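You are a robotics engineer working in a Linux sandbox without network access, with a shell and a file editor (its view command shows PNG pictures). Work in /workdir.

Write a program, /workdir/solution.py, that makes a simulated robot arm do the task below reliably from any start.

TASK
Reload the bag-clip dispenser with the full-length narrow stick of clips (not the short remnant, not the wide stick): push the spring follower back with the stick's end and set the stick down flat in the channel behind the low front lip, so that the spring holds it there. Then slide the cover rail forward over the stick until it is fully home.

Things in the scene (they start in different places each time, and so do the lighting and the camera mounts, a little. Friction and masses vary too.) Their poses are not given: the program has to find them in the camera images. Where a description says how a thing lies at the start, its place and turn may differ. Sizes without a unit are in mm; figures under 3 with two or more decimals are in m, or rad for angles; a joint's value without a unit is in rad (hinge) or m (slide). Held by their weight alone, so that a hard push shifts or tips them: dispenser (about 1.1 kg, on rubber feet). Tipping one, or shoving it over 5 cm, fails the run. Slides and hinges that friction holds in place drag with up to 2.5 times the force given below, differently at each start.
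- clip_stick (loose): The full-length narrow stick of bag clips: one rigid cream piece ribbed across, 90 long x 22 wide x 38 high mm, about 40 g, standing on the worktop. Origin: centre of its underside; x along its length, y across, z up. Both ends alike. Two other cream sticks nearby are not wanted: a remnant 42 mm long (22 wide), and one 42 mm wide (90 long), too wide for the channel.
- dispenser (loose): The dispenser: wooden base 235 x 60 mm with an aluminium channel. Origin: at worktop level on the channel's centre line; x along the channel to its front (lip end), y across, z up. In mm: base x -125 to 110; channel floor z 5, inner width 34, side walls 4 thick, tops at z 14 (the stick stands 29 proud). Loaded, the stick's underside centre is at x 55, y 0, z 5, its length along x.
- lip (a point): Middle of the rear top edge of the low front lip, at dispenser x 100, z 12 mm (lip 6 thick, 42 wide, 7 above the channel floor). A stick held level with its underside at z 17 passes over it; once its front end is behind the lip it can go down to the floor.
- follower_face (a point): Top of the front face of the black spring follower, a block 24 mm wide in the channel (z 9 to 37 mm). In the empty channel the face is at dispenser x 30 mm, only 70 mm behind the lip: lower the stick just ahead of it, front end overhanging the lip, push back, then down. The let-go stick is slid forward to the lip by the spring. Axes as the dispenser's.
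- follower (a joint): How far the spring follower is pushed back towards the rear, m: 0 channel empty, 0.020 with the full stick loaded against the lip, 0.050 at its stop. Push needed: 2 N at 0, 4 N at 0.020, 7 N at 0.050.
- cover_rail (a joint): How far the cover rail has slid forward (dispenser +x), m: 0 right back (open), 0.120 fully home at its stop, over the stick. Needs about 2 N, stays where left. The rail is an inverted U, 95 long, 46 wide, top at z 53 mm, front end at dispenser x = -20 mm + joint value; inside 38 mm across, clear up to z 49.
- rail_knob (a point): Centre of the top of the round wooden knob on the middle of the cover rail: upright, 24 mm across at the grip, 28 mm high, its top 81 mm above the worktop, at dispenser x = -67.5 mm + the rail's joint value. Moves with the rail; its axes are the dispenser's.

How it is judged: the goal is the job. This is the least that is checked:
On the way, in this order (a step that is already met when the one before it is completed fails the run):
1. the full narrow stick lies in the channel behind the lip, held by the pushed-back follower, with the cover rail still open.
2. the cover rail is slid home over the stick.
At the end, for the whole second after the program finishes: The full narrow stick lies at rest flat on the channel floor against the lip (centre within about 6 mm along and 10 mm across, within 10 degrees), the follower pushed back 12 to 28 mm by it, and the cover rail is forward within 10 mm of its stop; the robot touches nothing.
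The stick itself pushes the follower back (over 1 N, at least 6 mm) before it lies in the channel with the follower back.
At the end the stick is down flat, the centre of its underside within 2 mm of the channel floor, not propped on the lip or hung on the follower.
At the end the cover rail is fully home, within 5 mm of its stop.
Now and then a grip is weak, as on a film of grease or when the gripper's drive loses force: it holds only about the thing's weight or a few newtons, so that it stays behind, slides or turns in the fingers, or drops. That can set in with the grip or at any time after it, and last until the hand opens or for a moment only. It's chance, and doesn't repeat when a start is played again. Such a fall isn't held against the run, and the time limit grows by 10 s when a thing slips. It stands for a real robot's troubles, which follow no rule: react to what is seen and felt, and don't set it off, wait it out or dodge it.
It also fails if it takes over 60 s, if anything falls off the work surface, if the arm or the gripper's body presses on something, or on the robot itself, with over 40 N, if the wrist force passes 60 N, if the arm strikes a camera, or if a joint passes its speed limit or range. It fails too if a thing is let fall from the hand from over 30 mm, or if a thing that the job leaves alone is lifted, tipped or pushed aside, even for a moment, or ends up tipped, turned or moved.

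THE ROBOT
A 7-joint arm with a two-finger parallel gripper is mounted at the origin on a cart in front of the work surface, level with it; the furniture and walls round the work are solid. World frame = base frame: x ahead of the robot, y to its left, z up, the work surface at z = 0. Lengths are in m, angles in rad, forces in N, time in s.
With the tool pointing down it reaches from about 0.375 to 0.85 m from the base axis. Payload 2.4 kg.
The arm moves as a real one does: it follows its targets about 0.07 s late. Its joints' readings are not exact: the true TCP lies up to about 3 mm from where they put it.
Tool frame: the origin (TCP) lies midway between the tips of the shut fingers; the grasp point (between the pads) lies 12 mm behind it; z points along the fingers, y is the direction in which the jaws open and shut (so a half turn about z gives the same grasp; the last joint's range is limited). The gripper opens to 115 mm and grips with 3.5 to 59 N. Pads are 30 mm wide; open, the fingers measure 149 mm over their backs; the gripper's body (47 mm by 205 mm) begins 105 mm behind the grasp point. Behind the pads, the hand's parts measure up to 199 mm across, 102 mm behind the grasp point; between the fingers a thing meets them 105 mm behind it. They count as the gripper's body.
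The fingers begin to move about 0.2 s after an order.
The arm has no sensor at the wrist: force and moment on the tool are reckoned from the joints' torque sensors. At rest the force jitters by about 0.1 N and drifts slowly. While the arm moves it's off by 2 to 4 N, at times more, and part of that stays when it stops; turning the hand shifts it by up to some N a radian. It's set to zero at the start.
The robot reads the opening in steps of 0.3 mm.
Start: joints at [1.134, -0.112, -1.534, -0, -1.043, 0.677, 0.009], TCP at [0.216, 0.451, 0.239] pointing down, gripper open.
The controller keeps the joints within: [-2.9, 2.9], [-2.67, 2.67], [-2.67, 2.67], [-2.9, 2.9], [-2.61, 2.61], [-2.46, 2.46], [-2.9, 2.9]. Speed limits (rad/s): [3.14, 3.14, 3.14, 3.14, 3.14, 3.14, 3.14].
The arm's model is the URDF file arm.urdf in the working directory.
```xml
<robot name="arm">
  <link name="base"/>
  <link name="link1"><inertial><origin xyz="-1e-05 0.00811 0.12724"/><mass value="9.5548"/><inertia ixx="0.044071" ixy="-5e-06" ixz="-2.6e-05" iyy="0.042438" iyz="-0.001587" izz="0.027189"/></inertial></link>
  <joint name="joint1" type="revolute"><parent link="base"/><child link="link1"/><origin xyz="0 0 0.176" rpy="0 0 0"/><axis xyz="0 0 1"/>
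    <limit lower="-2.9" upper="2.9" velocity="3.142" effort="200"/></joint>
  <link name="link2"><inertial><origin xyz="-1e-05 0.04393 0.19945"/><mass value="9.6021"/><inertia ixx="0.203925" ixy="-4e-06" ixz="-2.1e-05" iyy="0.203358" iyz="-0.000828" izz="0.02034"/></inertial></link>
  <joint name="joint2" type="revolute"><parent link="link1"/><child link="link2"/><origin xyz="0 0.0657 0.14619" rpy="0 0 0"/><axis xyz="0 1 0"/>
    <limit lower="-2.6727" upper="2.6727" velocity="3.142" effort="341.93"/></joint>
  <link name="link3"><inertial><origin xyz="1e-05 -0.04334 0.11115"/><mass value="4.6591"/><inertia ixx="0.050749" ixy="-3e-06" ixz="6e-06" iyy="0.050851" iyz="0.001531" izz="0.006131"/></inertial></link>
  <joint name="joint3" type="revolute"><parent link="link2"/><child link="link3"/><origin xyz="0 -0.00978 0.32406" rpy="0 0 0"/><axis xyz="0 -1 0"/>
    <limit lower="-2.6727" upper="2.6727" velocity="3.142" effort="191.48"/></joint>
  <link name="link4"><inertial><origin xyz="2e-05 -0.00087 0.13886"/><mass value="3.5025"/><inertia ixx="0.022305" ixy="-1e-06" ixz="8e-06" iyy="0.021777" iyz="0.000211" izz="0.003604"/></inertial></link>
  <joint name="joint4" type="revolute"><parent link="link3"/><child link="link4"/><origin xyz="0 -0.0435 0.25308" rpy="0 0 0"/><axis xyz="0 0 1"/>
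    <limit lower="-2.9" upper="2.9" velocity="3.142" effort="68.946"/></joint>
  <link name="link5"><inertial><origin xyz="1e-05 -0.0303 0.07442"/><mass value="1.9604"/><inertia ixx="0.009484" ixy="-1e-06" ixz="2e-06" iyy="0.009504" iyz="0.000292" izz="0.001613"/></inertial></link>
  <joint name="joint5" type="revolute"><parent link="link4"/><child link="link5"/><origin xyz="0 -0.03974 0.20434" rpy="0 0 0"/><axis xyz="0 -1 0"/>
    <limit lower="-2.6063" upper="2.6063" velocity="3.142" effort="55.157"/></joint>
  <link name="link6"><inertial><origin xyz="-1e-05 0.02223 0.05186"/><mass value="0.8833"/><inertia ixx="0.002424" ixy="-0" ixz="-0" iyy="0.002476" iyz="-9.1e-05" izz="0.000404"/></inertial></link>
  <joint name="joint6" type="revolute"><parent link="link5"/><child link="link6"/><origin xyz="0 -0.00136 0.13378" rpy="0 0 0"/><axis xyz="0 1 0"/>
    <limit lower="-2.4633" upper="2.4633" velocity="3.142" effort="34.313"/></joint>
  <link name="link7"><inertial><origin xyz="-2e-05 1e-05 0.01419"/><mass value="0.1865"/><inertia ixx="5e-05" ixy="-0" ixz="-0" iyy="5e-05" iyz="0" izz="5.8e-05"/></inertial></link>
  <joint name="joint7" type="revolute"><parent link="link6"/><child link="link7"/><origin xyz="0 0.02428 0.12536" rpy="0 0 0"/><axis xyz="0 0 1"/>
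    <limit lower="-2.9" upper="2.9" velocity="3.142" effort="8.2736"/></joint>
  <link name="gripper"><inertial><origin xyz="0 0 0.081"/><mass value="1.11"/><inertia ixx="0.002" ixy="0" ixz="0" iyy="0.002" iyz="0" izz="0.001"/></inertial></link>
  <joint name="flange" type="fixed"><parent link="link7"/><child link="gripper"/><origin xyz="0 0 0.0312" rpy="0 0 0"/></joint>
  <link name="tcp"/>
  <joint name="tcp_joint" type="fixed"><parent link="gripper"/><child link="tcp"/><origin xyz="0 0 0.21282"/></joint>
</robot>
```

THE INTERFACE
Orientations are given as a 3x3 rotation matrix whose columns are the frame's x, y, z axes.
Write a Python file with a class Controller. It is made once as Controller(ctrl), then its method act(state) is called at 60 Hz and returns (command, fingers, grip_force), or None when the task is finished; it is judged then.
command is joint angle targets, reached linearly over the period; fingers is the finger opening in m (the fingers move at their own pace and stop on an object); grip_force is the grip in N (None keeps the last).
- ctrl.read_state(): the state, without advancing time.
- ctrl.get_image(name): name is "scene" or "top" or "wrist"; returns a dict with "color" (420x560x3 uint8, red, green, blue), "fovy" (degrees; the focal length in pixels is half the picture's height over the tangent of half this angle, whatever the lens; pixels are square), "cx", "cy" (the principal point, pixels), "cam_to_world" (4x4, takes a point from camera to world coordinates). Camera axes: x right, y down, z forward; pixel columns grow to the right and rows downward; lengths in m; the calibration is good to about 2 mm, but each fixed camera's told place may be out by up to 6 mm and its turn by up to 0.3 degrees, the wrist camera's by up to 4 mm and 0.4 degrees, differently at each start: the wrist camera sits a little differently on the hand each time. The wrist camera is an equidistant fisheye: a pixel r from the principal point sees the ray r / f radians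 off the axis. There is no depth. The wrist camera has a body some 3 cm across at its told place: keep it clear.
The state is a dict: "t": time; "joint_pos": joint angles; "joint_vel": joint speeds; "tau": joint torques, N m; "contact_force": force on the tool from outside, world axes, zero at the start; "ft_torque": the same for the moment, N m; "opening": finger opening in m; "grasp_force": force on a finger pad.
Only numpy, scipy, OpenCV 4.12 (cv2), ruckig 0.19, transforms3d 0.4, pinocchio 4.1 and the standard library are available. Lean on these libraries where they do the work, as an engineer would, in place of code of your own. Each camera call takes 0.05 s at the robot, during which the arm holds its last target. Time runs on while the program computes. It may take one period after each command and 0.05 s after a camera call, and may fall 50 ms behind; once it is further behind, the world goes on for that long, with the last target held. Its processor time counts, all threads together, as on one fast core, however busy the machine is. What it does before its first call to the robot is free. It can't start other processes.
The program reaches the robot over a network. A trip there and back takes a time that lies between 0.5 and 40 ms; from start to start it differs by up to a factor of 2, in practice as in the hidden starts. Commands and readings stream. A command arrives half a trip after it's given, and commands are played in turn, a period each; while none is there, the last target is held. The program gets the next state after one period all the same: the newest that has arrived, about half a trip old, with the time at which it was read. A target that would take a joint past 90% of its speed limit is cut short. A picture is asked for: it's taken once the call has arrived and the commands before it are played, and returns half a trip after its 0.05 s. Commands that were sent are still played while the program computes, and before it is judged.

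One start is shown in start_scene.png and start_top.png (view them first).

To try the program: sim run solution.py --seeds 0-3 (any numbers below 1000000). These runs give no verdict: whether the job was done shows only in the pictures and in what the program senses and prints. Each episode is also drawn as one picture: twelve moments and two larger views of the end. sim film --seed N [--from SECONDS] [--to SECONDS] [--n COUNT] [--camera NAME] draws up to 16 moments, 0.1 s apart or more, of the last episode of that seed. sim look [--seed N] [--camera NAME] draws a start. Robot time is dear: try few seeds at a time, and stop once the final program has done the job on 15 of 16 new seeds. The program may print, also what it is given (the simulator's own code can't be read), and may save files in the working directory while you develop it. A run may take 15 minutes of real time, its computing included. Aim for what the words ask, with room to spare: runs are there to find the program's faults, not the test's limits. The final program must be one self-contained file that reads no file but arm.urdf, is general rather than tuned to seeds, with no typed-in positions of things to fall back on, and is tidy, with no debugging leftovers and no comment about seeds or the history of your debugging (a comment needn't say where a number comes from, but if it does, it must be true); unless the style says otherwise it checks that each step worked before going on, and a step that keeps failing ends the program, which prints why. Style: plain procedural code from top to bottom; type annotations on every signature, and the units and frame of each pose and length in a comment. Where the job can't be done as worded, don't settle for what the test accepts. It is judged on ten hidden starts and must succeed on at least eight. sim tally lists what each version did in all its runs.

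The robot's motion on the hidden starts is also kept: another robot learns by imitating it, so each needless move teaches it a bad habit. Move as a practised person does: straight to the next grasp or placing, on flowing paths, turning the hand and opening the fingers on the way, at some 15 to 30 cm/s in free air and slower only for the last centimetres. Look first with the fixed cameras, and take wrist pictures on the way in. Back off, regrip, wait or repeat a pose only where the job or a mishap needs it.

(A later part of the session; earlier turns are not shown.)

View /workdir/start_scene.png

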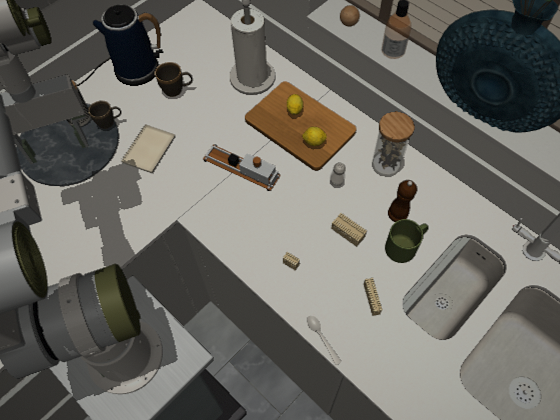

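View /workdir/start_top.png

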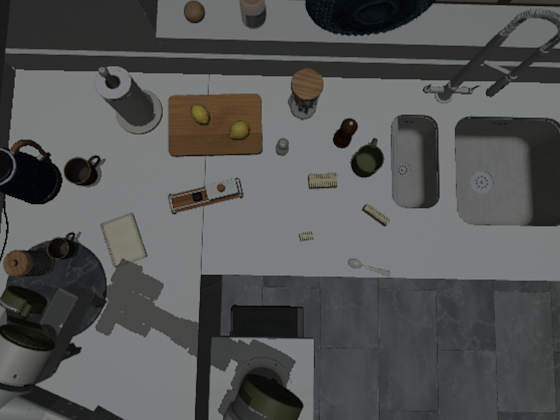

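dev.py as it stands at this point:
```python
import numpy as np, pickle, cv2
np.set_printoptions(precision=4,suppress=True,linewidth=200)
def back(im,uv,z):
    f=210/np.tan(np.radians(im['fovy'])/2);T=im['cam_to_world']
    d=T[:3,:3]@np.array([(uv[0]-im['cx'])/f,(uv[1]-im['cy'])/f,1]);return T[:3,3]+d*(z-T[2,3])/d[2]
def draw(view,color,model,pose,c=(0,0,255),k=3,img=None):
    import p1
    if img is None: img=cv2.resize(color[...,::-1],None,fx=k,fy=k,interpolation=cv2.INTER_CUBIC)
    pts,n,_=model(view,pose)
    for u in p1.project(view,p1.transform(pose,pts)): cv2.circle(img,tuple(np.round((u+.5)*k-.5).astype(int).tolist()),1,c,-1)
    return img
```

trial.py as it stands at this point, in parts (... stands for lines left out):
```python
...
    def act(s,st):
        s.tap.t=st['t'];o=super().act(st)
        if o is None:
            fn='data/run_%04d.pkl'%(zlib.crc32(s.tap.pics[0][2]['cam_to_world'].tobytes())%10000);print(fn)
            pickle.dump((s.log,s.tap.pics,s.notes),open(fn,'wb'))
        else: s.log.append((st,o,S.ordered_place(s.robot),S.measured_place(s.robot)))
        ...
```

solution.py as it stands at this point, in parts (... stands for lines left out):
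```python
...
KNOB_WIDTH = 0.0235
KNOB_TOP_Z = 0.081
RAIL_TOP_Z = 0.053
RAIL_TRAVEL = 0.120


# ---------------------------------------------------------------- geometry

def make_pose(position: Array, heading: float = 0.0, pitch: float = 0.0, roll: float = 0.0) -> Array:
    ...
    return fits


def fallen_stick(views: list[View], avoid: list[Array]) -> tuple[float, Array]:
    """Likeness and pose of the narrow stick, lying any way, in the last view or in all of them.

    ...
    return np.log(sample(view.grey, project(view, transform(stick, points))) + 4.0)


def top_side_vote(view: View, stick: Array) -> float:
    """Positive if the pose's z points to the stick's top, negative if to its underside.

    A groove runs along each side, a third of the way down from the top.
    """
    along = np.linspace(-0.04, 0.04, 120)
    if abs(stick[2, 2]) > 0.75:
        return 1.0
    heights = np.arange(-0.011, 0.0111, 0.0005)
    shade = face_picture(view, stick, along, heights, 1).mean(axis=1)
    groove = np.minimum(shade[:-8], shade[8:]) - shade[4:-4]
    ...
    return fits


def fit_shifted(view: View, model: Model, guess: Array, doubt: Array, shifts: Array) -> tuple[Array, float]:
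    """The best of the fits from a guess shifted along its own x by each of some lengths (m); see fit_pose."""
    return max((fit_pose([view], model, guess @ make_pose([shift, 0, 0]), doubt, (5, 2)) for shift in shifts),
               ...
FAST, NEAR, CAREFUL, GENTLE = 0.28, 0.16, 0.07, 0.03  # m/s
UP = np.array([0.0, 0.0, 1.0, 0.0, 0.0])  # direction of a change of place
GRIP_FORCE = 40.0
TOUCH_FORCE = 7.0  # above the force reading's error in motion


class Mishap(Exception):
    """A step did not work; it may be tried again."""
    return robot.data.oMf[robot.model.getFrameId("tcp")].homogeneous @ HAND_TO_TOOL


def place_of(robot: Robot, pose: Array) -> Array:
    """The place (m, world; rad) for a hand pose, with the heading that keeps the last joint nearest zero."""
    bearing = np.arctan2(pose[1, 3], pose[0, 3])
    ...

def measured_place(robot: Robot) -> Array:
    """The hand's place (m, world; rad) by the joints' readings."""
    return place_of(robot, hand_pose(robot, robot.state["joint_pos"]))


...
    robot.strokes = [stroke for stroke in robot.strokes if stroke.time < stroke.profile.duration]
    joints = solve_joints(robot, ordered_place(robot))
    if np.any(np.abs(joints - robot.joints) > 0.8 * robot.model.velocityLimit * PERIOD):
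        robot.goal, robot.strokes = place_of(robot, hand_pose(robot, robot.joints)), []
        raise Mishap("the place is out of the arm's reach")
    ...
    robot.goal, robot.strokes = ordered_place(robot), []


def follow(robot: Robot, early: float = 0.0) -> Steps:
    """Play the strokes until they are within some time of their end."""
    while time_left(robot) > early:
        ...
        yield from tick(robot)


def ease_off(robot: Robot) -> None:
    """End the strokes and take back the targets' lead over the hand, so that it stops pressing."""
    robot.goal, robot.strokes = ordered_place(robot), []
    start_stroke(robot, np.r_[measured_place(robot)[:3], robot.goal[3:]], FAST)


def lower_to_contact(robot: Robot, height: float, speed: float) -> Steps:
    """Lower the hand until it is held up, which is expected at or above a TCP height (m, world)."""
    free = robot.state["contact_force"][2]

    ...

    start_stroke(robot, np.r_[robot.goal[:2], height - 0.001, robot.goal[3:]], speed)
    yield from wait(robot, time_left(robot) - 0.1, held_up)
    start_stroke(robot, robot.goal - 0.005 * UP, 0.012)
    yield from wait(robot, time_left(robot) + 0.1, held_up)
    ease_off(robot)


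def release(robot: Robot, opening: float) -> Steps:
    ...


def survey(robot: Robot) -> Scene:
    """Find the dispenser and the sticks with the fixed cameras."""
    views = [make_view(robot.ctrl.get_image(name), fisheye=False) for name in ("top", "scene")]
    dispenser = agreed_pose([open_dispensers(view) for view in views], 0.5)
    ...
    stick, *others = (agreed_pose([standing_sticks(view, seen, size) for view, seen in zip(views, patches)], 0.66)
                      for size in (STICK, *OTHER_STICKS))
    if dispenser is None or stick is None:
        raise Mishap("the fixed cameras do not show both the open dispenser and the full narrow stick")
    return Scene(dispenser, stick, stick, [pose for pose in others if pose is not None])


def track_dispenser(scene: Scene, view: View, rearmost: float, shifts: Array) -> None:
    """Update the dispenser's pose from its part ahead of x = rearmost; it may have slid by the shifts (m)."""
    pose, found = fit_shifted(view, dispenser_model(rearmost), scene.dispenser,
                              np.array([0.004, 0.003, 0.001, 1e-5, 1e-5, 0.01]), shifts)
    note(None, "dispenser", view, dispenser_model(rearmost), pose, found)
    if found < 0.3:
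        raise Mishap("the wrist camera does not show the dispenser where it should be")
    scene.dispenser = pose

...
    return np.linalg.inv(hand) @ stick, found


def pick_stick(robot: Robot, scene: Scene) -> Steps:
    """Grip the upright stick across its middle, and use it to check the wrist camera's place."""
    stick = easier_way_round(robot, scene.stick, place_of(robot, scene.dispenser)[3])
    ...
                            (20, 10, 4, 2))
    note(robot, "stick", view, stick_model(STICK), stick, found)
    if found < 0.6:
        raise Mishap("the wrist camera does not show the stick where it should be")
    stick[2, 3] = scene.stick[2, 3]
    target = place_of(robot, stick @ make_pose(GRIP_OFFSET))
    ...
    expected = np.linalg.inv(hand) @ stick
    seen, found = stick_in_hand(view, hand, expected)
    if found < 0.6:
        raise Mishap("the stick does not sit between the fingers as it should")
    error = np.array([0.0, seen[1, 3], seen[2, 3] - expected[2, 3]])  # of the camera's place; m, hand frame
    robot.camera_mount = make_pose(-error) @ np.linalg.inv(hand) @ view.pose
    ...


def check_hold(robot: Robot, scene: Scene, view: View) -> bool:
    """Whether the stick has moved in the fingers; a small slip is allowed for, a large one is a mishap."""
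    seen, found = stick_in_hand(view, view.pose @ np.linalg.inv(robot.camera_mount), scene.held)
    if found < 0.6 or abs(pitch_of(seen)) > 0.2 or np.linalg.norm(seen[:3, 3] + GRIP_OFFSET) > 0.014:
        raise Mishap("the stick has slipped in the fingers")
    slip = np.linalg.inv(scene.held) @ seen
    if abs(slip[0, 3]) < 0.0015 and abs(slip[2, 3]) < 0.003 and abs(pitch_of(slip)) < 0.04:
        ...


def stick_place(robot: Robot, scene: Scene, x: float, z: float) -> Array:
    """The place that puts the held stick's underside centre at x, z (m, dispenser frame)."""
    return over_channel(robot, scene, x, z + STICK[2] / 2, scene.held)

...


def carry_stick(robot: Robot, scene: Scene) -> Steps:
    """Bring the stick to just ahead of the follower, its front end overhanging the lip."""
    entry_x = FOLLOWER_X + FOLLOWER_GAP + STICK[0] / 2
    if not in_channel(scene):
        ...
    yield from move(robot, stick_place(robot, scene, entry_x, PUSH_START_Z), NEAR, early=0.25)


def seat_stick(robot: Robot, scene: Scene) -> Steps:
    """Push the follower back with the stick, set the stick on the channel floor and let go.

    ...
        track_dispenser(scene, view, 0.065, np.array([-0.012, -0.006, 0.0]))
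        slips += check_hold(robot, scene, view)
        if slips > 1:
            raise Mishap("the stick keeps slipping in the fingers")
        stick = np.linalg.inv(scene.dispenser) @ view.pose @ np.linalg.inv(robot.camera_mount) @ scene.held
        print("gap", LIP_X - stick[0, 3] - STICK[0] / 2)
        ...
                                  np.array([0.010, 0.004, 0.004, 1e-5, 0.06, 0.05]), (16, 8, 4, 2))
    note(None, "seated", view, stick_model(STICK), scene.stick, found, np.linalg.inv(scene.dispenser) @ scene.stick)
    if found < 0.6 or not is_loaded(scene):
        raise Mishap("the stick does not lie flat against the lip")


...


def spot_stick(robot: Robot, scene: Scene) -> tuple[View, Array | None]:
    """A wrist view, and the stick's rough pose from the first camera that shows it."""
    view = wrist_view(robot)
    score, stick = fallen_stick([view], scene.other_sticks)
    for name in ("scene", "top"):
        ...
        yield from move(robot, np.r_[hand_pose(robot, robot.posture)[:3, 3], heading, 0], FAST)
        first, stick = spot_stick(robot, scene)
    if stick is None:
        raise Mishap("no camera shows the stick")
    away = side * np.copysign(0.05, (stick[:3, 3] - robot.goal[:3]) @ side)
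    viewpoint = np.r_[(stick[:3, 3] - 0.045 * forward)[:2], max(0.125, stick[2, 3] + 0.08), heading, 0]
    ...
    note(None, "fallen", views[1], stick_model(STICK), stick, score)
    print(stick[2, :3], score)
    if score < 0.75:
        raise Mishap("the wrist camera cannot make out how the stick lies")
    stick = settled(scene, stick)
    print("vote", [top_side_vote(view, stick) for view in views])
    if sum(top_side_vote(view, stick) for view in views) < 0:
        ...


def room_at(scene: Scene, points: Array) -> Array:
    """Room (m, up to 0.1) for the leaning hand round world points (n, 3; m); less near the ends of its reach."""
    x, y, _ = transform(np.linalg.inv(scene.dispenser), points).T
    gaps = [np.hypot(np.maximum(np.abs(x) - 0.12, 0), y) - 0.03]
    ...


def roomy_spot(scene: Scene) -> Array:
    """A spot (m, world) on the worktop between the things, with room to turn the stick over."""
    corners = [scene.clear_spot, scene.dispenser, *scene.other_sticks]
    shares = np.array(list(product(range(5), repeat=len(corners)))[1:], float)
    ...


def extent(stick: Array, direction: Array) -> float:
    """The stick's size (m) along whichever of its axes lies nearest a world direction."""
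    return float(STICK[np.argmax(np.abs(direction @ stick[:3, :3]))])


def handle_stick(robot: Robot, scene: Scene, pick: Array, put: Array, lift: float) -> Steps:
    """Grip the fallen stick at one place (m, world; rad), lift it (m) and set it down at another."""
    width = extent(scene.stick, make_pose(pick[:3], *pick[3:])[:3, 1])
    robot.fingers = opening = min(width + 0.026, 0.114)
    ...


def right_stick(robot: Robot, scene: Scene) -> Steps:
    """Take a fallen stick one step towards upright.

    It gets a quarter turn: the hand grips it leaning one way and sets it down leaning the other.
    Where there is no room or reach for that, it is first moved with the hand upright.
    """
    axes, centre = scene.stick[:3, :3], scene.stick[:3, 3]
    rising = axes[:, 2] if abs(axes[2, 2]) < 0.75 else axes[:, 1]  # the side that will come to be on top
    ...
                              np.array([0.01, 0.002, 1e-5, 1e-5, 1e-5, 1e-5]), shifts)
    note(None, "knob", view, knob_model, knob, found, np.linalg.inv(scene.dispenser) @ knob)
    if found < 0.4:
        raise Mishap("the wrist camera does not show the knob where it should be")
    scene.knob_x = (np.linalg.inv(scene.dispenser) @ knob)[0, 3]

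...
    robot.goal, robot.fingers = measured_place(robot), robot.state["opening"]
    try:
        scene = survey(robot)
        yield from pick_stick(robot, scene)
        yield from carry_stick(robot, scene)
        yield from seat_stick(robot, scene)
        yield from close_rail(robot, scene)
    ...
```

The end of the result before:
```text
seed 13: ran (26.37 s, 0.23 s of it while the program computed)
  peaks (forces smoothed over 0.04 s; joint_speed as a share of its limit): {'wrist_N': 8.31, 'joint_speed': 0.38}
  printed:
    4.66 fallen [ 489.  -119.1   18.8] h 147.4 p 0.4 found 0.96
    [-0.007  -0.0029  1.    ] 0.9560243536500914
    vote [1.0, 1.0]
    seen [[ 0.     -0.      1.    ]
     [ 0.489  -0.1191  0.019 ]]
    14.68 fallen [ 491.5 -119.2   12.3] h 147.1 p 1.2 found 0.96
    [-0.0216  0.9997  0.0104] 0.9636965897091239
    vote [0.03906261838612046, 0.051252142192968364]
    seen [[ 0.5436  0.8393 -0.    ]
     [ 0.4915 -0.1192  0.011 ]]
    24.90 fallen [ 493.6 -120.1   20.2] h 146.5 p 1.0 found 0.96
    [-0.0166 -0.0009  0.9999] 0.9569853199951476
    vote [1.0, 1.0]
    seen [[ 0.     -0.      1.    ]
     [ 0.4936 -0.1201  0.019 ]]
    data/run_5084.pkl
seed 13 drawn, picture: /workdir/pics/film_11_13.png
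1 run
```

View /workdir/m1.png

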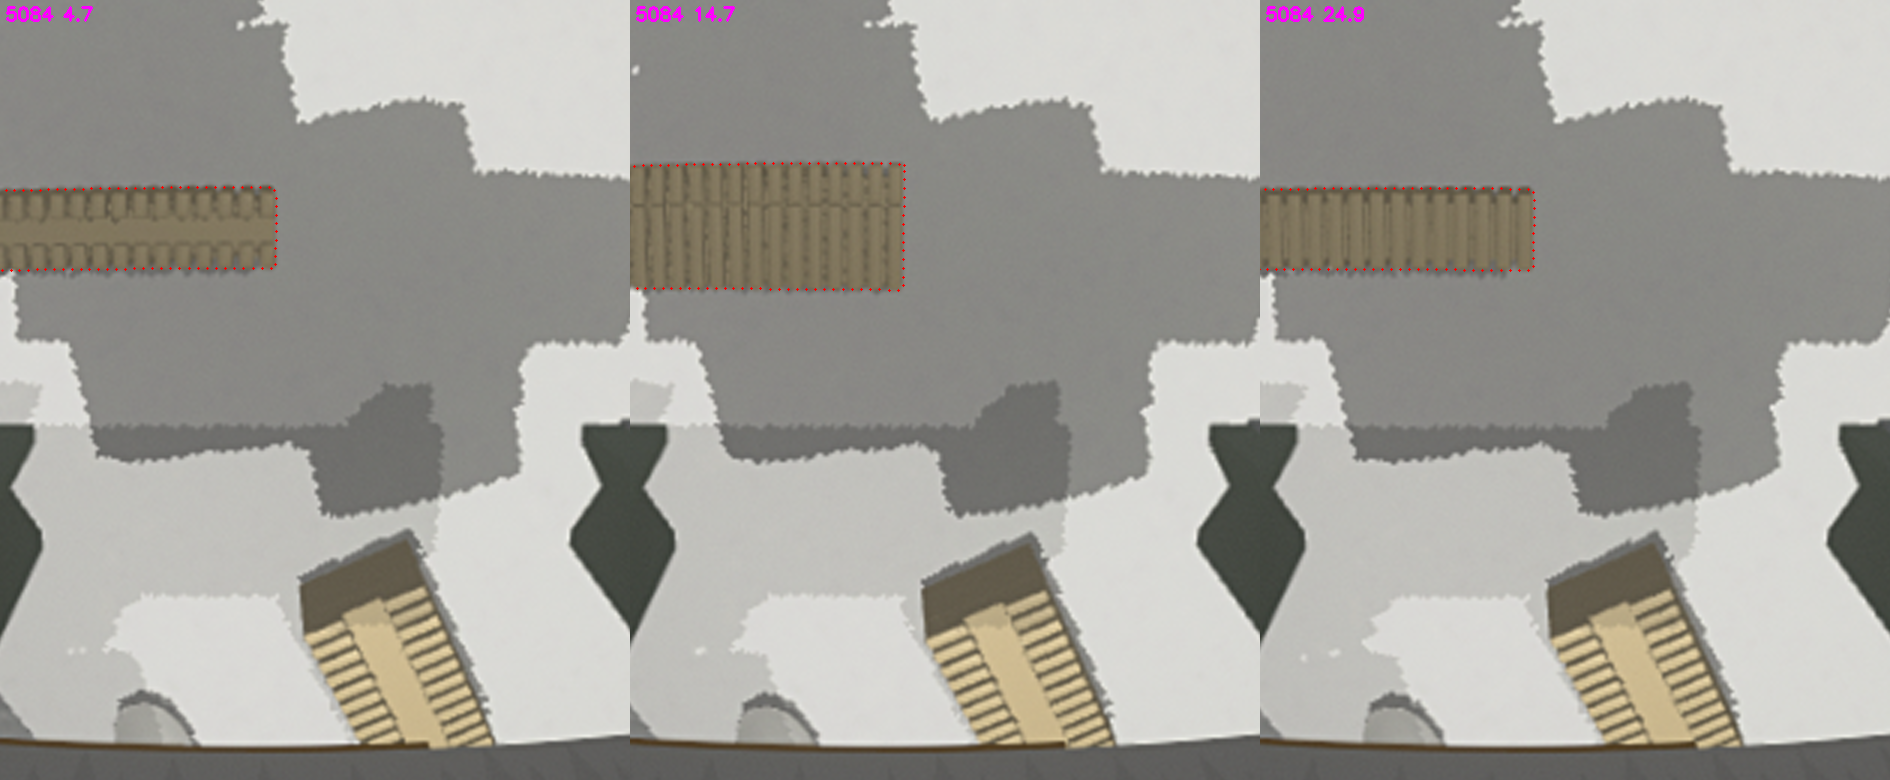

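```bash
cd /workdir; python - <<'E'
def rep(a,b):
    global s
    assert s.count(a)==1,a
    s=s.replace(a,b)
s=open('p1.py').read()
rep('''    A groove runs along each side, a third of the way down from the top.
    """
    along = np.linspace(-0.04, 0.04, 120)
    if abs(stick[2, 2]) > 0.75:
        return 1.0
''','''    The top has a smooth spine between its ribs; a groove runs along each side, nearer the top.
    """
    along = np.linspace(-0.04, 0.04, 120)
    if abs(stick[2, 2]) > UPRIGHT:
        rows = face_picture(view, stick, along, np.array([-0.007, -0.001, 0.001, 0.007]), 2)
        ribs = np.abs(np.fft.rfft(np.clip(np.diff(rows), -0.1, 0.1)))[:, 10:16].max(axis=1)
        return float(np.sign(stick[2, 2]) * (0.55 * ribs[[0, 3]].mean() - ribs[1:3].mean()))
''')
rep("RAIL_TRAVEL = 0.120\n","RAIL_TRAVEL = 0.120\n\nUPRIGHT = 0.8  # least world z of the z axis of a stick that counts as standing\n")
open('p1.py','w').write(s)

s=open('p2.py').read()
a=s.index("def tick(");b=s.index("def follow")
s=s[:a]+'''def play(robot: Robot, pace: float = 1.0) -> Steps:
    """Play the strokes for one period, at a share of their speed."""
    for stroke in robot.strokes:
        stroke.time += pace * PERIOD
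    robot.strokes = [stroke for stroke in robot.strokes if stroke.time < stroke.profile.duration]
    joints = solve_joints(robot, ordered_place(robot))
    if np.any(np.abs(joints - robot.joints) > 0.8 * robot.model.velocityLimit * PERIOD):
        robot.goal, robot.strokes = place_of(robot, hand_pose(robot, robot.joints)), []
        raise Mishap("the place is out of the arm's reach")
    robot.joints = joints
    yield joints, robot.fingers, GRIP_FORCE


def brake(robot: Robot) -> Steps:
    """Slow to a stop along the present path."""
    for pace in np.linspace(1, 0, 14)[1:-1] if robot.strokes else ():
        yield from play(robot, pace)
    robot.goal, robot.strokes = ordered_place(robot), []


def ease_off(robot: Robot) -> None:
    """End the strokes and take back the targets' lead over the hand, so that it stops pressing."""
    robot.goal, robot.strokes = ordered_place(robot), []
    start_stroke(robot, np.r_[measured_place(robot)[:3], robot.goal[3:]], FAST)


def tick(robot: Robot) -> Steps:
    """Play the strokes for one period; a thing lost from the fingers or a hard push is a mishap."""
    yield from play(robot)
    if robot.state["opening"] < robot.holding - 0.005:
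        robot.holding = 0.0
        raise Mishap("the fingers lost their hold")
    force = robot.state["contact_force"]
    if np.linalg.norm(force) > BUMP_FORCE:
        ease_off(robot)
        start_stroke(robot, robot.goal + np.r_[0.003 * force / np.linalg.norm(force), 0, 0], FAST)
        for _ in range(round((time_left(robot) + 0.1) / PERIOD)):
            yield from play(robot)
        raise Mishap("the hand has run into something")


'''+s[b:]
a=s.rindex("def ease_off");b=s.index("def lower_to_contact");s=s[:a]+s[b:]
rep("TOUCH_FORCE = 7.0  # above the force reading's error in motion\n","TOUCH_FORCE = 7.0  # above the force reading's error in motion\nBUMP_FORCE = 30.0\n")
rep('''"""Lower the hand until it is held up, which is expected at or above a TCP height (m, world)."""''','''"""Lower the hand until it is held up, as expected by a TCP height (m, world); gives whether it was."""''')
rep('''    yield from wait(robot, time_left(robot) + 0.1, held_up)
    ease_off(robot)
''','''    yield from wait(robot, time_left(robot) + 0.15, held_up)
    ease_off(robot)
    return held_up()
''')
rep("robot.goal - 0.005 * UP, 0.012","robot.goal - 0.007 * UP, 0.012")
s+='''

def hand_in(robot: Robot, view: View) -> Array:
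    """The hand's pose when a wrist view was taken."""
    return view.pose @ np.linalg.inv(robot.camera_mount)
'''
open('p2.py','w').write(s)
E
cat > p3.py <<'E'


# ---------------------------------------------------------------- what is known of the scene

@dataclass
class Scene:
    dispenser: Array  # pose
    stick: Array  # pose when last seen outside the hand
    clear_spot: Array  # the stick's pose at the start
    other_sticks: list[Array]  # poses
    sighted: bool = False  # whether the wrist camera has measured the dispenser
    held: Array = field(default_factory=lambda: np.eye(4))  # stick frame to hand frame
    knob_x: float = KNOB_OPEN_X + 0.005  # m, dispenser frame; an open rail may stand a little forward


def survey(robot: Robot) -> Scene:
    """Find the dispenser and the sticks with the fixed cameras."""
    views = [make_view(robot.ctrl.get_image(name), fisheye=False) for name in ("top", "scene")]
    dispenser = agreed_pose([open_dispensers(view) for view in views], 0.5)
    patches = [cream_patches(view) for view in views]
    stick, *others = (agreed_pose([standing_sticks(view, seen, size) for view, seen in zip(views, patches)], 0.68)
                      for size in (STICK, *OTHER_STICKS))
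    if dispenser is None or stick is None:
        raise Mishap("the fixed cameras do not show both the open dispenser and the full narrow stick")
    others = [pose for pose in others if pose is not None and np.linalg.norm((pose - stick)[:2, 3]) > 0.04]
    return Scene(dispenser, stick, stick, others)


def track_dispenser(scene: Scene, view: View, rearmost: float, shifts: Array) -> None:
    """Update the dispenser's pose from its part ahead of x = rearmost; it may have slid by the shifts (m)."""
    pose, found = fit_shifted(view, dispenser_model(rearmost), scene.dispenser,
                              np.array([0.004, 0.003, 0.0005, 1e-5, 1e-5, 0.01]), shifts)
    if found < 0.3:
        raise Mishap("the wrist camera does not show the dispenser where it should be")
    scene.dispenser = pose


def sight_dispenser(scene: Scene, view: View) -> None:
    """Update the dispenser's pose, which may be 2 cm out, from a wrist view of its front half."""
    _, pose = best_pattern_match(view, grid_round(scene.dispenser, 0.024, 13, np.radians([-2, 2])), 0.0)
    _, scene.dispenser = best_pattern_match(view, grid_round(pose, 0.006, 7, np.radians([-1.5, 0, 1.5])), 0.0)
    track_dispenser(scene, view, 0.03, np.array([-0.008, 0.0, 0.008]))
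    scene.sighted = True


def track_knob(scene: Scene, view: View) -> None:
    """Update where the knob is along the dispenser, from a wrist view."""
    knob, found = fit_shifted(view, knob_model, scene.dispenser @ make_pose([scene.knob_x, 0, 0]),
                              np.array([0.01, 0.002, 1e-5, 1e-5, 1e-5, 1e-5]), np.arange(-0.036, 0.02, 0.006))
    if found < 0.5:
        raise Mishap("the wrist camera does not show the knob where it should be")
    scene.knob_x = (np.linalg.inv(scene.dispenser) @ knob)[0, 3]


def stick_between_fingers(view: View, hand: Array, guess: Array) -> tuple[Array, float]:
    """The stick's pose in the hand's frame, from a wrist view and a guess; and the share of outline found."""
    stick, found = fit_pose([view], stick_model(STICK), hand @ guess,
                            np.array([0.010, 0.004, 0.004, 1e-5, 0.06, 0.01]), (16, 8, 4, 2))
    return np.linalg.inv(hand) @ stick, found


def on_worktop(stick: Array) -> bool:
    """Whether a stick pose is one that has been set squarely on the worktop."""
    axis = np.argmax(np.abs(stick[2, :3]))
    return bool(abs(stick[2, 3] - STICK[axis] / 2) < 2e-4 and abs(stick[2, axis]) > 0.99999)


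# ---------------------------------------------------------------- loading the stick

OPENING = 0.052  # m between the fingers on the way to the stick and to the knob
GRIP_OFFSET = np.array([-0.002, 0.0, -0.003])  # TCP; m, stick frame
HOVER = 0.085  # m of the TCP above its gripping height
# Of the stick's underside centre; m, dispenser frame.
CARRY_Z = 0.100  # clear of the knob
ENTRY_X, ENTRY_Z = FOLLOWER_X + 0.007 + STICK[0] / 2, 0.029  # just ahead of the follower, below its top
PUSHED_X, PUSHED_Z = LIP_X - 0.004 - STICK[0] / 2, 0.017  # just behind the lip, above it


def easier_way_round(robot: Robot, pose: Array, next_heading: float) -> Array:
    """A hand pose or its half turn: the one within the last joint's range that needs less turning (rad)."""
    def effort(option: Array) -> float:
        x, y, _, heading, _ = place_of(option)
        beyond_range = abs(heading - np.arctan2(y, x)) > 2.6
        return abs(heading - robot.goal[3]) + abs(next_heading - heading) + 10 * beyond_range

    return min(pose, pose @ make_pose(np.zeros(3), np.pi), key=effort)


def over_channel(scene: Scene, x: float, z: float, frame: Array) -> Array:
    """The place that puts a frame, given in the hand's, level at x, z on the channel's centre line (m)."""
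    pose = scene.dispenser @ make_pose([x, 0, 0])
    pose[2, 3] = z
    return place_of(pose @ np.linalg.inv(frame))


def stick_place(scene: Scene, x: float, z: float) -> Array:
    """The place that puts the held stick's underside centre at x, z (m, dispenser frame)."""
    return over_channel(scene, x, z + STICK[2] / 2, scene.held)


def pick_stick(robot: Robot, scene: Scene) -> Steps:
    """Grip the upright stick across its middle, and use it to correct the wrist camera's told place."""
    stick = easier_way_round(robot, scene.stick, place_of(scene.dispenser)[3])
    robot.fingers = OPENING
    yield from move(robot, place_of(stick @ make_pose(GRIP_OFFSET)) + HOVER * UP, FAST, early=0.2)
    view = wrist_view(robot)
    stick, _ = fit_pose([view], stick_model(STICK), stick, np.array([0.02, 0.02, 0.003, 1e-5, 1e-5, 0.2]),
                        (20, 10, 4, 2))
    if likeness(view, stick, STICK) < 0.74:
        raise Mishap("the wrist camera does not show the stick where it should be")
    scene.stick = stick = make_pose(np.r_[stick[:2, 3], scene.stick[2, 3]], heading_of(stick), pitch_of(stick))
    target = place_of(stick @ make_pose(GRIP_OFFSET))
    start_stroke(robot, target + HOVER * UP, CAREFUL)
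    yield from move(robot, target, NEAR if on_worktop(stick) else CAREFUL, early=0.25)
    yield from grip(robot, STICK[1])

    view, hand = wrist_view(robot), hand_pose(robot, robot.state["joint_pos"])
    expected = np.linalg.inv(hand) @ stick
    seen, found = stick_between_fingers(view, hand, expected)
    if found < 0.5:
        raise Mishap("the stick does not sit between the fingers as it should")
    error = np.array([0.0, seen[1, 3], (seen - expected)[2, 3] * on_worktop(stick)])  # m, hand frame
    robot.camera_mount = make_pose(-error) @ np.linalg.inv(hand) @ view.pose
    robot.camera_fix = robot.camera_fix @ np.linalg.inv(view.pose) @ hand @ robot.camera_mount
    scene.held = make_pose(seen[:3, 3] - error)


def has_slipped(robot: Robot, scene: Scene, view: View) -> bool:
    """Whether the stick has moved in the fingers; a small slip is allowed for, a large one is a mishap."""
    seen, found = stick_between_fingers(view, hand_in(robot, view), scene.held)
    if found < 0.5 or abs(pitch_of(seen)) > 0.15 or np.linalg.norm(seen[:3, 3] + GRIP_OFFSET) > 0.014:
        raise Mishap("the stick has slipped in the fingers")
    slip = np.linalg.inv(scene.held) @ seen
    if abs(slip[0, 3]) < 0.002 and abs(slip[2, 3]) < 0.004 and abs(pitch_of(slip)) < 0.05:
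        return False
    scene.held = make_pose(seen[:3, 3] * [1, 0, 1], 0, pitch_of(seen))
    return True


def carry_stick(robot: Robot, scene: Scene) -> Steps:
    """Bring the stick to just ahead of the follower, its front end overhanging the lip."""
    stick = np.linalg.inv(scene.dispenser) @ scene.stick
    x, y, z = stick[:3, 3]  # m, dispenser frame
    if scene.sighted and 0.04 < x < 0.11 and abs(y) < 0.012 and z < 0.036 and stick[0, 0] > 0.98:
        yield from move(robot, stick_place(scene, min(x, ENTRY_X), ENTRY_Z), CAREFUL, early=0.1)
        return
    yield from move(robot, robot.goal + (CARRY_Z + STICK[2] / 2 - scene.stick[2, 3]) * UP, FAST, early=0.4)
    yield from move(robot, stick_place(scene, ENTRY_X - 0.04, CARRY_Z), FAST, early=0.2)
    view = wrist_view(robot)
    sight_dispenser(scene, view)
    has_slipped(robot, scene, view)
    start_stroke(robot, stick_place(scene, ENTRY_X, CARRY_Z), FAST)
    yield from move(robot, stick_place(scene, ENTRY_X, ENTRY_Z), NEAR, early=0.25)


def push_follower(robot: Robot, scene: Scene) -> Steps:
    """Push the follower back with the stick until the stick's front end is seen to be behind the lip.

    The push is slow and slants downwards: the dispenser slides under little more than the spring's force.
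    """
    slips, first_seen = 0, scene.dispenser
    for _ in range(4):
        yield from move(robot, stick_place(scene, PUSHED_X, PUSHED_Z), GENTLE)
        view = wrist_view(robot)
        track_dispenser(scene, view, 0.065, np.array([-0.018, -0.012, -0.006, 0.0]))
        slips += has_slipped(robot, scene, view)
        if slips > 1:
            raise Mishap("the stick keeps slipping in the fingers")
        x = (np.linalg.inv(scene.dispenser) @ hand_in(robot, view) @ scene.held)[0, 3]  # m, dispenser frame
        if x < PUSHED_X + 0.002:
            return
        if np.linalg.norm((scene.dispenser - first_seen)[:2, 3]) > 0.02:
            break
    raise Mishap("the follower does not go back far enough")


def seat_stick(robot: Robot, scene: Scene) -> Steps:
    """Set the stick down on the channel floor, let go, and see that the spring holds it against the lip."""
    start_stroke(robot, stick_place(scene, PUSHED_X, PUSHED_Z), GENTLE)
    floor = stick_place(scene, PUSHED_X, FLOOR_Z)[2]  # TCP; m, world
    touched = yield from lower_to_contact(robot, floor, GENTLE)
    if not touched or abs(measured_place(robot)[2] - floor) > 0.005:
        raise Mishap("the stick did not meet the channel floor")
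    yield from release(robot, OPENING)
    view = wrist_view(robot)
    track_dispenser(scene, view, 0.065, np.array([0.0]))
    seen, found = stick_between_fingers(view, hand_in(robot, view), scene.held)
    scene.stick = hand_in(robot, view) @ seen
    stick = np.linalg.inv(scene.dispenser) @ scene.stick
    if found < 0.5 or abs(stick[0, 3] + STICK[0] / 2 - LIP_X) > 0.003 or not -0.06 < pitch_of(stick) < 0.04:
        raise Mishap("the stick does not lie flat against the lip")


# ---------------------------------------------------------------- recovering a stick that got away

LOOKOUT_Z = 0.15  # TCP when looking for the stick; m, world
LEANING_TIP_Z = 0.015  # TCP when the hand leans by 45 degrees; m, world


def let_go(robot: Robot, scene: Scene) -> Steps:
    """Stop, and open the fingers; a stick still in them is set down first, from high up where it came from."""
    holding, robot.holding = robot.holding, 0.0
    yield from brake(robot)
    if holding and robot.goal[2] > CARRY_Z:
        spot = place_of(easier_way_round(robot, scene.clear_spot, robot.goal[3]))
        yield from move(robot, np.r_[spot[:2], robot.goal[2], spot[3:]], FAST, early=0.1)
    if holding and robot.state["contact_force"][2] < TOUCH_FORCE:
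        over_floor = np.linalg.norm(robot.goal[:2] - stick_place(scene, ENTRY_X, 0)[:2]) < 0.05
        yield from lower_to_contact(robot, 0.016 + 0.012 * over_floor, GENTLE if over_floor else CAREFUL)
    yield from release(robot, np.clip(robot.state["opening"] + 0.02, OPENING, 0.114))


def settled(scene: Scene, stick: Array) -> Array:
    """A measured stick pose, set squarely on the worktop if it lies flat on it."""
    axis = np.argmax(np.abs(stick[2, :3]))
    x, y, _ = transform(np.linalg.inv(scene.dispenser), stick[:3, 3])
    on_dispenser = -0.13 < x < 0.115 and abs(y) < 0.035
    if on_dispenser or abs(stick[2, axis]) < 0.99 or stick[2, 3] > STICK[axis] / 2 + 0.008:
        return stick
    turn, _ = Rotation.align_vectors([0, 0, np.sign(stick[2, axis])], stick[:3, axis])
    flat = make_pose(np.r_[stick[:2, 3], STICK[axis] / 2])
    flat[:3, :3] = turn.as_matrix() @ stick[:3, :3]
    return flat


def spot_stick(robot: Robot, scene: Scene) -> tuple[View, Array | None]:
    """A wrist view, and the stick's rough pose from the first camera that shows it."""
    view = wrist_view(robot)
    score, stick = fallen_stick([view], scene.other_sticks)
    for name in ("scene", "top"):
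        if score < 0.75:
            score, stick = fallen_stick([make_view(robot.ctrl.get_image(name), fisheye=False)], scene.other_sticks)
    return view, stick if score >= 0.75 else None


def find_stick(robot: Robot, scene: Scene) -> Steps:
    """Find the stick; if it has moved, measure how it lies in two wrist views taken side by side."""
    heading = robot.goal[3]
    forward, side, _ = make_pose(np.zeros(3), heading)[:3, :3].T
    yield from move(robot, np.r_[robot.goal[:2], LOOKOUT_Z, heading, 0], FAST, early=0.45)
    yield from move(robot, robot.goal - np.r_[0.045 * forward, 0, 0], FAST)
    first, stick = spot_stick(robot, scene)
    if stick is None:
        yield from move(robot, np.r_[hand_pose(robot, robot.posture)[:3, 3], heading, 0], FAST)
        first, stick = spot_stick(robot, scene)
    if stick is None:
        raise Mishap("no camera shows the stick")
    if on_worktop(scene.stick) and scene.stick[2, 2] > UPRIGHT and likeness(first, scene.stick, STICK) > 0.8 \
            and stick[2, 2] > UPRIGHT:
        return
    aside = np.r_[side * np.copysign(0.05, (stick[:3, 3] - robot.goal[:3]) @ side), 0, 0]
    viewpoint = np.r_[(stick[:3, 3] - 0.045 * forward)[:2], max(0.125, stick[2, 3] + 0.08), heading, 0]
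    if likeness(first, stick, STICK) < 0.85:
        yield from move(robot, viewpoint - aside, FAST)
        first = wrist_view(robot)
    yield from move(robot, viewpoint + aside, FAST)
    views = [first, wrist_view(robot)]
    score, stick = fallen_stick(views, scene.other_sticks)
    if score < 0.7:
        raise Mishap("the wrist camera cannot make out how the stick lies")
    stick = settled(scene, stick)
    if sum(top_side_vote(view, stick) for view in views) < 0:
        stick = stick @ make_pose(np.zeros(3), roll=np.pi)
    scene.stick = stick


def room_at(scene: Scene, points: Array) -> Array:
    """Room (m, up to 0.1) for the leaning hand round world points (n, 3; m); less near the ends of its reach."""
    x, y, _ = transform(np.linalg.inv(scene.dispenser), points).T
    gaps = [np.hypot(np.maximum(np.abs(x) - 0.12, 0), y) - 0.03]
    gaps += [np.linalg.norm((points - pose[:3, 3])[:, :2], axis=1) - 0.04 for pose in scene.other_sticks]
    return np.minimum(np.min(gaps, axis=0), 0.1) - np.maximum(np.abs(np.hypot(*points.T[:2]) - 0.53) - 0.06, 0)


def roomy_spot(scene: Scene) -> Array:
    """A spot (m, world) on the worktop between the things, with room to turn the stick over."""
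    corners = [scene.clear_spot, scene.dispenser, *scene.other_sticks]
    shares = np.array(list(product(range(5), repeat=len(corners)))[1:], float)
    spots = shares / shares.sum(axis=1, keepdims=True) @ np.array([pose[:3, 3] for pose in corners]) * [1, 1, 0]
    return spots[np.argmax(room_at(scene, spots) - 0.05 * np.linalg.norm(spots - scene.stick[:3, 3], axis=1))]


def extent(stick: Array, direction: Array) -> float:
    """The stick's size (m) along whichever of its axes lies nearest a world direction."""
    return float(STICK[np.argmax(np.abs(direction @ stick[:3, :3]))])


def handle_stick(robot: Robot, scene: Scene, pick: Array, put: Array, lift: float) -> Steps:
    """Grip the fallen stick at one place (m, world; rad), lift it (m) and set it down at another."""
    width = extent(scene.stick, make_pose(pick[:3], *pick[3:])[:3, 1])
    robot.fingers = opening = min(width + 0.026, 0.114)
    yield from move(robot, pick + HOVER * UP, FAST, early=0.15)
    yield from move(robot, pick, NEAR if on_worktop(scene.stick) else CAREFUL, early=0.15)
    yield from grip(robot, width)
    yield from move(robot, pick + lift * UP, FAST, early=0.25)
    yield from move(robot, put + lift * UP, FAST, early=0.25)
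    yield from move(robot, put + 0.012 * UP, NEAR, early=0.1)
    yield from lower_to_contact(robot, put[2], GENTLE)
    yield from release(robot, opening)
    yield from move(robot, robot.goal + 0.06 * UP, FAST, early=0.3)


def right_stick(robot: Robot, scene: Scene) -> Steps:
    """Take a fallen stick one step towards upright.

    It gets a quarter turn: the hand grips it leaning one way and sets it down leaning the other.
    Where there is no room or reach for that, it is first moved with the hand upright.
    """
    axes, centre = scene.stick[:3, :3], scene.stick[:3, 3]  # world frame
    rising = axes[:, 2] if abs(axes[2, 2]) < UPRIGHT else axes[:, 1]  # the side that will come to be on top
    rising = rising * [1, 1, 0] / np.linalg.norm(rising[:2])
    height, next_height = extent(scene.stick, np.array([0, 0, 1])) / 2, extent(scene.stick, rising) / 2  # m
    outward, spot = centre[:2] / np.linalg.norm(centre[:2]), roomy_spot(scene)
    room, best_room = room_at(scene, np.array([centre, spot]))
    reachable = abs(rising[:2] @ outward) < 0.6 or 0.5 < np.linalg.norm(centre[:2]) < 0.6
    if on_worktop(scene.stick) and reachable and room > min(0.07, best_room - 0.02):
        lean = np.copysign(np.pi / 4, rising[:2] @ outward)
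        tips = np.r_[centre[:2] + rising[:2] * (LEANING_TIP_Z - next_height), LEANING_TIP_Z]
        pick = place_of(make_pose(tips, np.arctan2(rising[1] * lean, rising[0] * lean), lean))
        put = np.r_[centre[:2] + rising[:2] * (height - LEANING_TIP_Z), LEANING_TIP_Z, pick[3], -lean]
        yield from handle_stick(robot, scene, pick, put, 0.035)
    else:
        hand = make_pose(centre - [0, 0, 0.003], np.arctan2(rising[0], -rising[1]))
        bearing = np.arctan2(spot[1], spot[0])
        pick = place_of(easier_way_round(robot, hand, bearing))
        yield from handle_stick(robot, scene, pick, np.r_[spot[:2], height - 0.003, bearing, 0], CARRY_Z)


# ---------------------------------------------------------------- closing the rail

KNOB_GRIP_Z = 0.062  # TCP; m, dispenser frame
KNOB_HOME_X = KNOB_OPEN_X + RAIL_TRAVEL  # m, dispenser frame
RAIL_PRESS = 9.0  # N down on the knob, so that the rail slides and not the dispenser
RAIL_PUSH = 12.0  # N along the rail that mean it has met its stop or is blocked
GIVE = 0.0008  # m/s by which the hand yields to each N across the rail


def slide_knob(robot: Robot, scene: Scene, unloaded: Array) -> Steps:
    """Move the gripped knob home, bearing down on it and yielding sideways.

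    unloaded: the force reading (N, world) before the knob was gripped.
    """
    forward, side, up = scene.dispenser[:3, :3].T
    ahead, start, start_x = np.r_[forward, 0, 0], measured_place(robot)[:3], scene.knob_x
    start_stroke(robot, robot.goal - 0.002 * UP, CAREFUL)
    start_stroke(robot, robot.goal + ahead * max(KNOB_HOME_X - start_x - 0.009, 0), 0.12)
    creeping = False
    while scene.knob_x < KNOB_HOME_X - 0.0005 and time_left(robot) > 0:
        force = robot.state["contact_force"] - unloaded
        if -force @ forward > RAIL_PUSH:
            break
        if not creeping and time_left(robot) < 0.3:
            start_stroke(robot, robot.goal + ahead * 0.022, 0.025)
            creeping = True
        robot.goal[:3] += PERIOD * GIVE * (side * (force @ side) + up * (force @ up - RAIL_PRESS))
        yield from tick(robot)
        scene.knob_x = start_x + (measured_place(robot)[:3] - start) @ forward
    ease_off(robot)


def close_rail(robot: Robot, scene: Scene) -> Steps:
    """Grip the knob, slide the rail to its stop, let go, and see that it is home."""
    if robot.goal[2] < RAIL_TOP_Z:
        yield from move(robot, robot.goal + (KNOB_GRIP_Z + 0.005 - robot.goal[2]) * UP, FAST, early=0.35)
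    yield from move(robot, over_channel(scene, scene.knob_x, KNOB_GRIP_Z, np.eye(4)), FAST, early=0.1)
    view = wrist_view(robot)
    track_dispenser(scene, view, min(scene.knob_x + 0.06, LIP_X + 0.002), np.array([0.0, 0.006]))
    track_knob(scene, view)
    start_stroke(robot, over_channel(scene, scene.knob_x, KNOB_GRIP_Z, np.eye(4)), CAREFUL)
    unloaded = np.array(robot.state["contact_force"])
    yield from grip(robot, KNOB_WIDTH)
    yield from slide_knob(robot, scene, unloaded)
    yield from release(robot, OPENING)
    view = wrist_view(robot)
    track_dispenser(scene, view, LIP_X + 0.002, np.arange(0.0, 0.031, 0.006))
    track_knob(scene, view)
    if scene.knob_x < KNOB_HOME_X - 0.0025:
        raise Mishap(f"the rail is {(KNOB_HOME_X - scene.knob_x) * 1000:.0f} mm short of home")


# ---------------------------------------------------------------- the job

def load_stick(robot: Robot, scene: Scene, again: bool) -> Steps:
    """Load the stick; when trying again, first find it and stand it up."""
    if again:
        yield from find_stick(robot, scene)
    for _ in range(4):
        if scene.stick[2, 2] > UPRIGHT:
            break
        yield from right_stick(robot, scene)
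        yield from find_stick(robot, scene)
    else:
        raise Mishap("the stick will not stand up")
    yield from pick_stick(robot, scene)
    yield from carry_stick(robot, scene)
    yield from push_follower(robot, scene)
    yield from seat_stick(robot, scene)


def keep_trying(name: str, step: Callable[[bool], Steps], recover: Callable[[], Steps]) -> Steps:
    """Run a step, told whether it is a repeat, until it works; recover after each mishap."""
    for attempt in range(5):
        try:
            if attempt:
                yield from recover()
            return (yield from step(attempt > 0))
        except Mishap as mishap:
            print(f"{name}, try {attempt + 1}: {mishap}")
    yield from recover()
    raise Mishap(f"{name} keeps failing")


def let_go_of_knob(robot: Robot) -> Steps:
    """Stop, and open the fingers."""
    yield from brake(robot)
    yield from release(robot, OPENING)
    yield from wait(robot, 0.6, lambda: robot.state["opening"] > OPENING - 0.01)


def job(robot: Robot) -> Steps:
    """The whole task, one command per period."""
    robot.joints = robot.posture = np.array(robot.state["joint_pos"])
    robot.goal, robot.fingers = measured_place(robot), robot.state["opening"]
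    try:
        scene = survey(robot)
        yield from keep_trying("loading the stick", lambda again: load_stick(robot, scene, again),
                               lambda: let_go(robot, scene))
        yield from keep_trying("closing the rail", lambda _: close_rail(robot, scene), lambda: let_go_of_knob(robot))
        yield from move(robot, robot.goal + 0.04 * UP, FAST)
        print("Done: the stick is loaded and the rail is home.")
    except Mishap as mishap:
        print(f"Stopped: {mishap}.")


class Controller:
    def __init__(self, ctrl: Any) -> None:
        cv2.setNumThreads(1)
        model = pin.buildModelFromUrdf("arm.urdf")
        self.robot = Robot(ctrl, model, model.createData())
        self.steps = job(self.robot)

    def act(self, state: dict[str, Any]) -> Command | None:
        self.robot.state = state
        return next(self.steps, None)
E
sed -i 's/def place_of(robot: Robot, pose/def place_of(pose/; s/place_of(robot, /place_of(/' p2.py
cat p1.py p2.py p3.py > solution.py
cat > trial.py <<'E'
import sys,os,time,pickle,zlib,json,numpy as np,cv2
sys.path.insert(0,'/workdir')
import solution as S
np.set_printoptions(precision=4,suppress=True,linewidth=200)
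class Tap:
    def __init__(s,c): s.c=c;s.pics=[];s.t=0
    def read_state(s): return s.c.read_state()
    def get_image(s,n):
        p=s.c.get_image(n);s.pics.append((s.t,n,p));return p
class Controller(S.Controller):
    def __init__(s,c):
        s.tap=Tap(c);super().__init__(s.tap);s.log=[];s.notes=[];s.phase='';s.t0=0;s.scene=None;s.last=None
        def wrap(n,f):
            o=getattr(S,n)
            def w(*a,**k):
                r=o(*a,**k);f(r,*a);return r
            setattr(S,n,w)
        sm=S.stick_model(S.STICK)
        wrap('survey',lambda r,*a:(setattr(s,'scene',r),print('survey',r.dispenser[:2,3],round(np.degrees(S.heading_of(r.dispenser))),r.stick[:2,3],len(r.other_sticks))))
        wrap('fit_shifted',lambda r,v,m,*a:s.note('knob' if m is S.knob_model else 'dispenser',v,m,*r,np.linalg.inv(s.scene.dispenser)@r[0]))
        wrap('stick_between_fingers',lambda r,v,h,g:s.note('held',v,sm,h@r[0],r[1],r[0],np.linalg.inv(s.scene.dispenser)@h@r[0]))
        wrap('fallen_stick',lambda r,vs,*a:(s.note(f'fallen{len(vs)}',vs[-1],sm,r[1],r[0]),print('    up',r[1][2,:3])) if r[0]>0 else print('fallen none'))
        wrap('top_side_vote',lambda r,*a:print(f'    vote {r:.3f}'))
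        wrap('likeness',lambda r,v,p,z:s.note('stick',v,sm,p,r) if s.phase=='pick_stick' else None)
        for n in 'pick_stick carry_stick push_follower seat_stick let_go find_stick handle_stick close_rail slide_knob'.split():
            def mk(n,o):
                def g(*a):
                    s.phase=n;s.t0=s.tap.t;return (yield from o(*a))
                return g
            setattr(S,n,mk(n,getattr(S,n)))
        o=S.lower_to_contact
        def low(r,h,v):
            t=yield from o(r,h,v);print(f'{s.tap.t:.2f} contact {t} {(S.measured_place(r)[2]-h)*1000:.1f}');return t
        S.lower_to_contact=low
    def note(s,name,view,model,pose,found,rel=None,rel2=None):
        p=pose if rel is None else rel
        x='' if rel2 is None or s.phase not in('push_follower','seat_stick') else f' | in disp {np.round(rel2[:3,3]*1000,1)} p {np.degrees(S.pitch_of(rel2)):.1f}'
        print(f"{s.tap.t:.2f} {name} {np.round(p[:3,3]*1000,1)} h {np.degrees(S.heading_of(p)):.1f} p {np.degrees(S.pitch_of(p)):.1f} f {found:.2f}{x}")
        s.notes.append((len(s.tap.pics)-1,name,S.project(view,S.transform(pose,model(view,pose)[0])),pose,view.pose))
    def fault(s,st,o): return o
    def act(s,st):
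        s.tap.t=st['t'];o=super().act(st)
        weak=s.robot.holding and st['grasp_force']<20
        if weak and not s.last: print(f"{st['t']:.2f} WEAK {s.phase}")
        s.last=weak
        if o is None:
            fn='data/run_%04d.pkl'%(zlib.crc32(s.tap.pics[0][2]['cam_to_world'].tobytes())%10000);print(fn)
            pickle.dump((s.log,s.tap.pics,s.notes),open(fn,'wb'))
        else:
            o=s.fault(st,o);s.log.append((st,o,S.ordered_place(s.robot),S.measured_place(s.robot)))
        return o
E
cat > t7.py <<'E'
from dev import *
from solution import *
import glob
for f in sorted(glob.glob('data/run_*.pkl')):
    log,pics,notes=pickle.load(open(f,'rb'))
    for n in notes:
        if n[1] in('fallen','stick'):
            v=make_view(pics[n[0]][2],True);st=n[3]
            rows = face_picture(v, st, np.linspace(-0.04, 0.04, 120), np.array([-0.007, -0.001, 0.001, 0.007]), 2)
            F=np.abs(np.fft.rfft(np.clip(np.diff(rows), -0.1, 0.1)))
            print(f,n[1],st[2,2].round(1),round(top_side_vote(v,st),3),F[:,10:16].max(1),F.argmax(1))
E
python t7.py
```

```text
data/run_3235.pkl fallen 1.0 2.496 [4.6863 0.0737 0.038  4.5929] [13  0 48 13]
data/run_3235.pkl fallen -0.0 0.125 [1.8085 2.3142 2.5381 2.538 ] [13 13 13 13]
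data/run_3315.pkl fallen 1.0 1.671 [3.32   0.4099 0.3314 4.1042] [13  0  0 13]
data/run_3832.pkl stick 1.0 0.765 [5.3067 2.608  1.5813 5.0937] [13 13 12 13]
data/run_5084.pkl fallen 1.0 1.844 [3.3435 0.0716 0.0697 3.6206] [13 31 29 13]
data/run_5084.pkl fallen 0.0 0.051 [2.1607 1.8063 1.5956 1.3088] [13 13 13 14]
data/run_5084.pkl fallen 1.0 -0.662 [1.7161 1.6401 1.554  1.6836] [13 13 13 13]
data/run_7842.pkl stick 1.0 1.575 [3.5884 0.3559 0.3506 3.4235] [13 12  0 13]
data/run_9862.pkl stick 1.0 2.71 [5.4177 0.3385 0.297  5.5919] [13 13  1 13]
data/run_side1.pkl fallen 1.0 2.496 [4.6863 0.0737 0.038  4.5929] [13  0 48 13]
data/run_side1.pkl fallen -0.0 0.125 [1.8085 2.3142 2.5381 2.538 ] [13 13 13 13]
```

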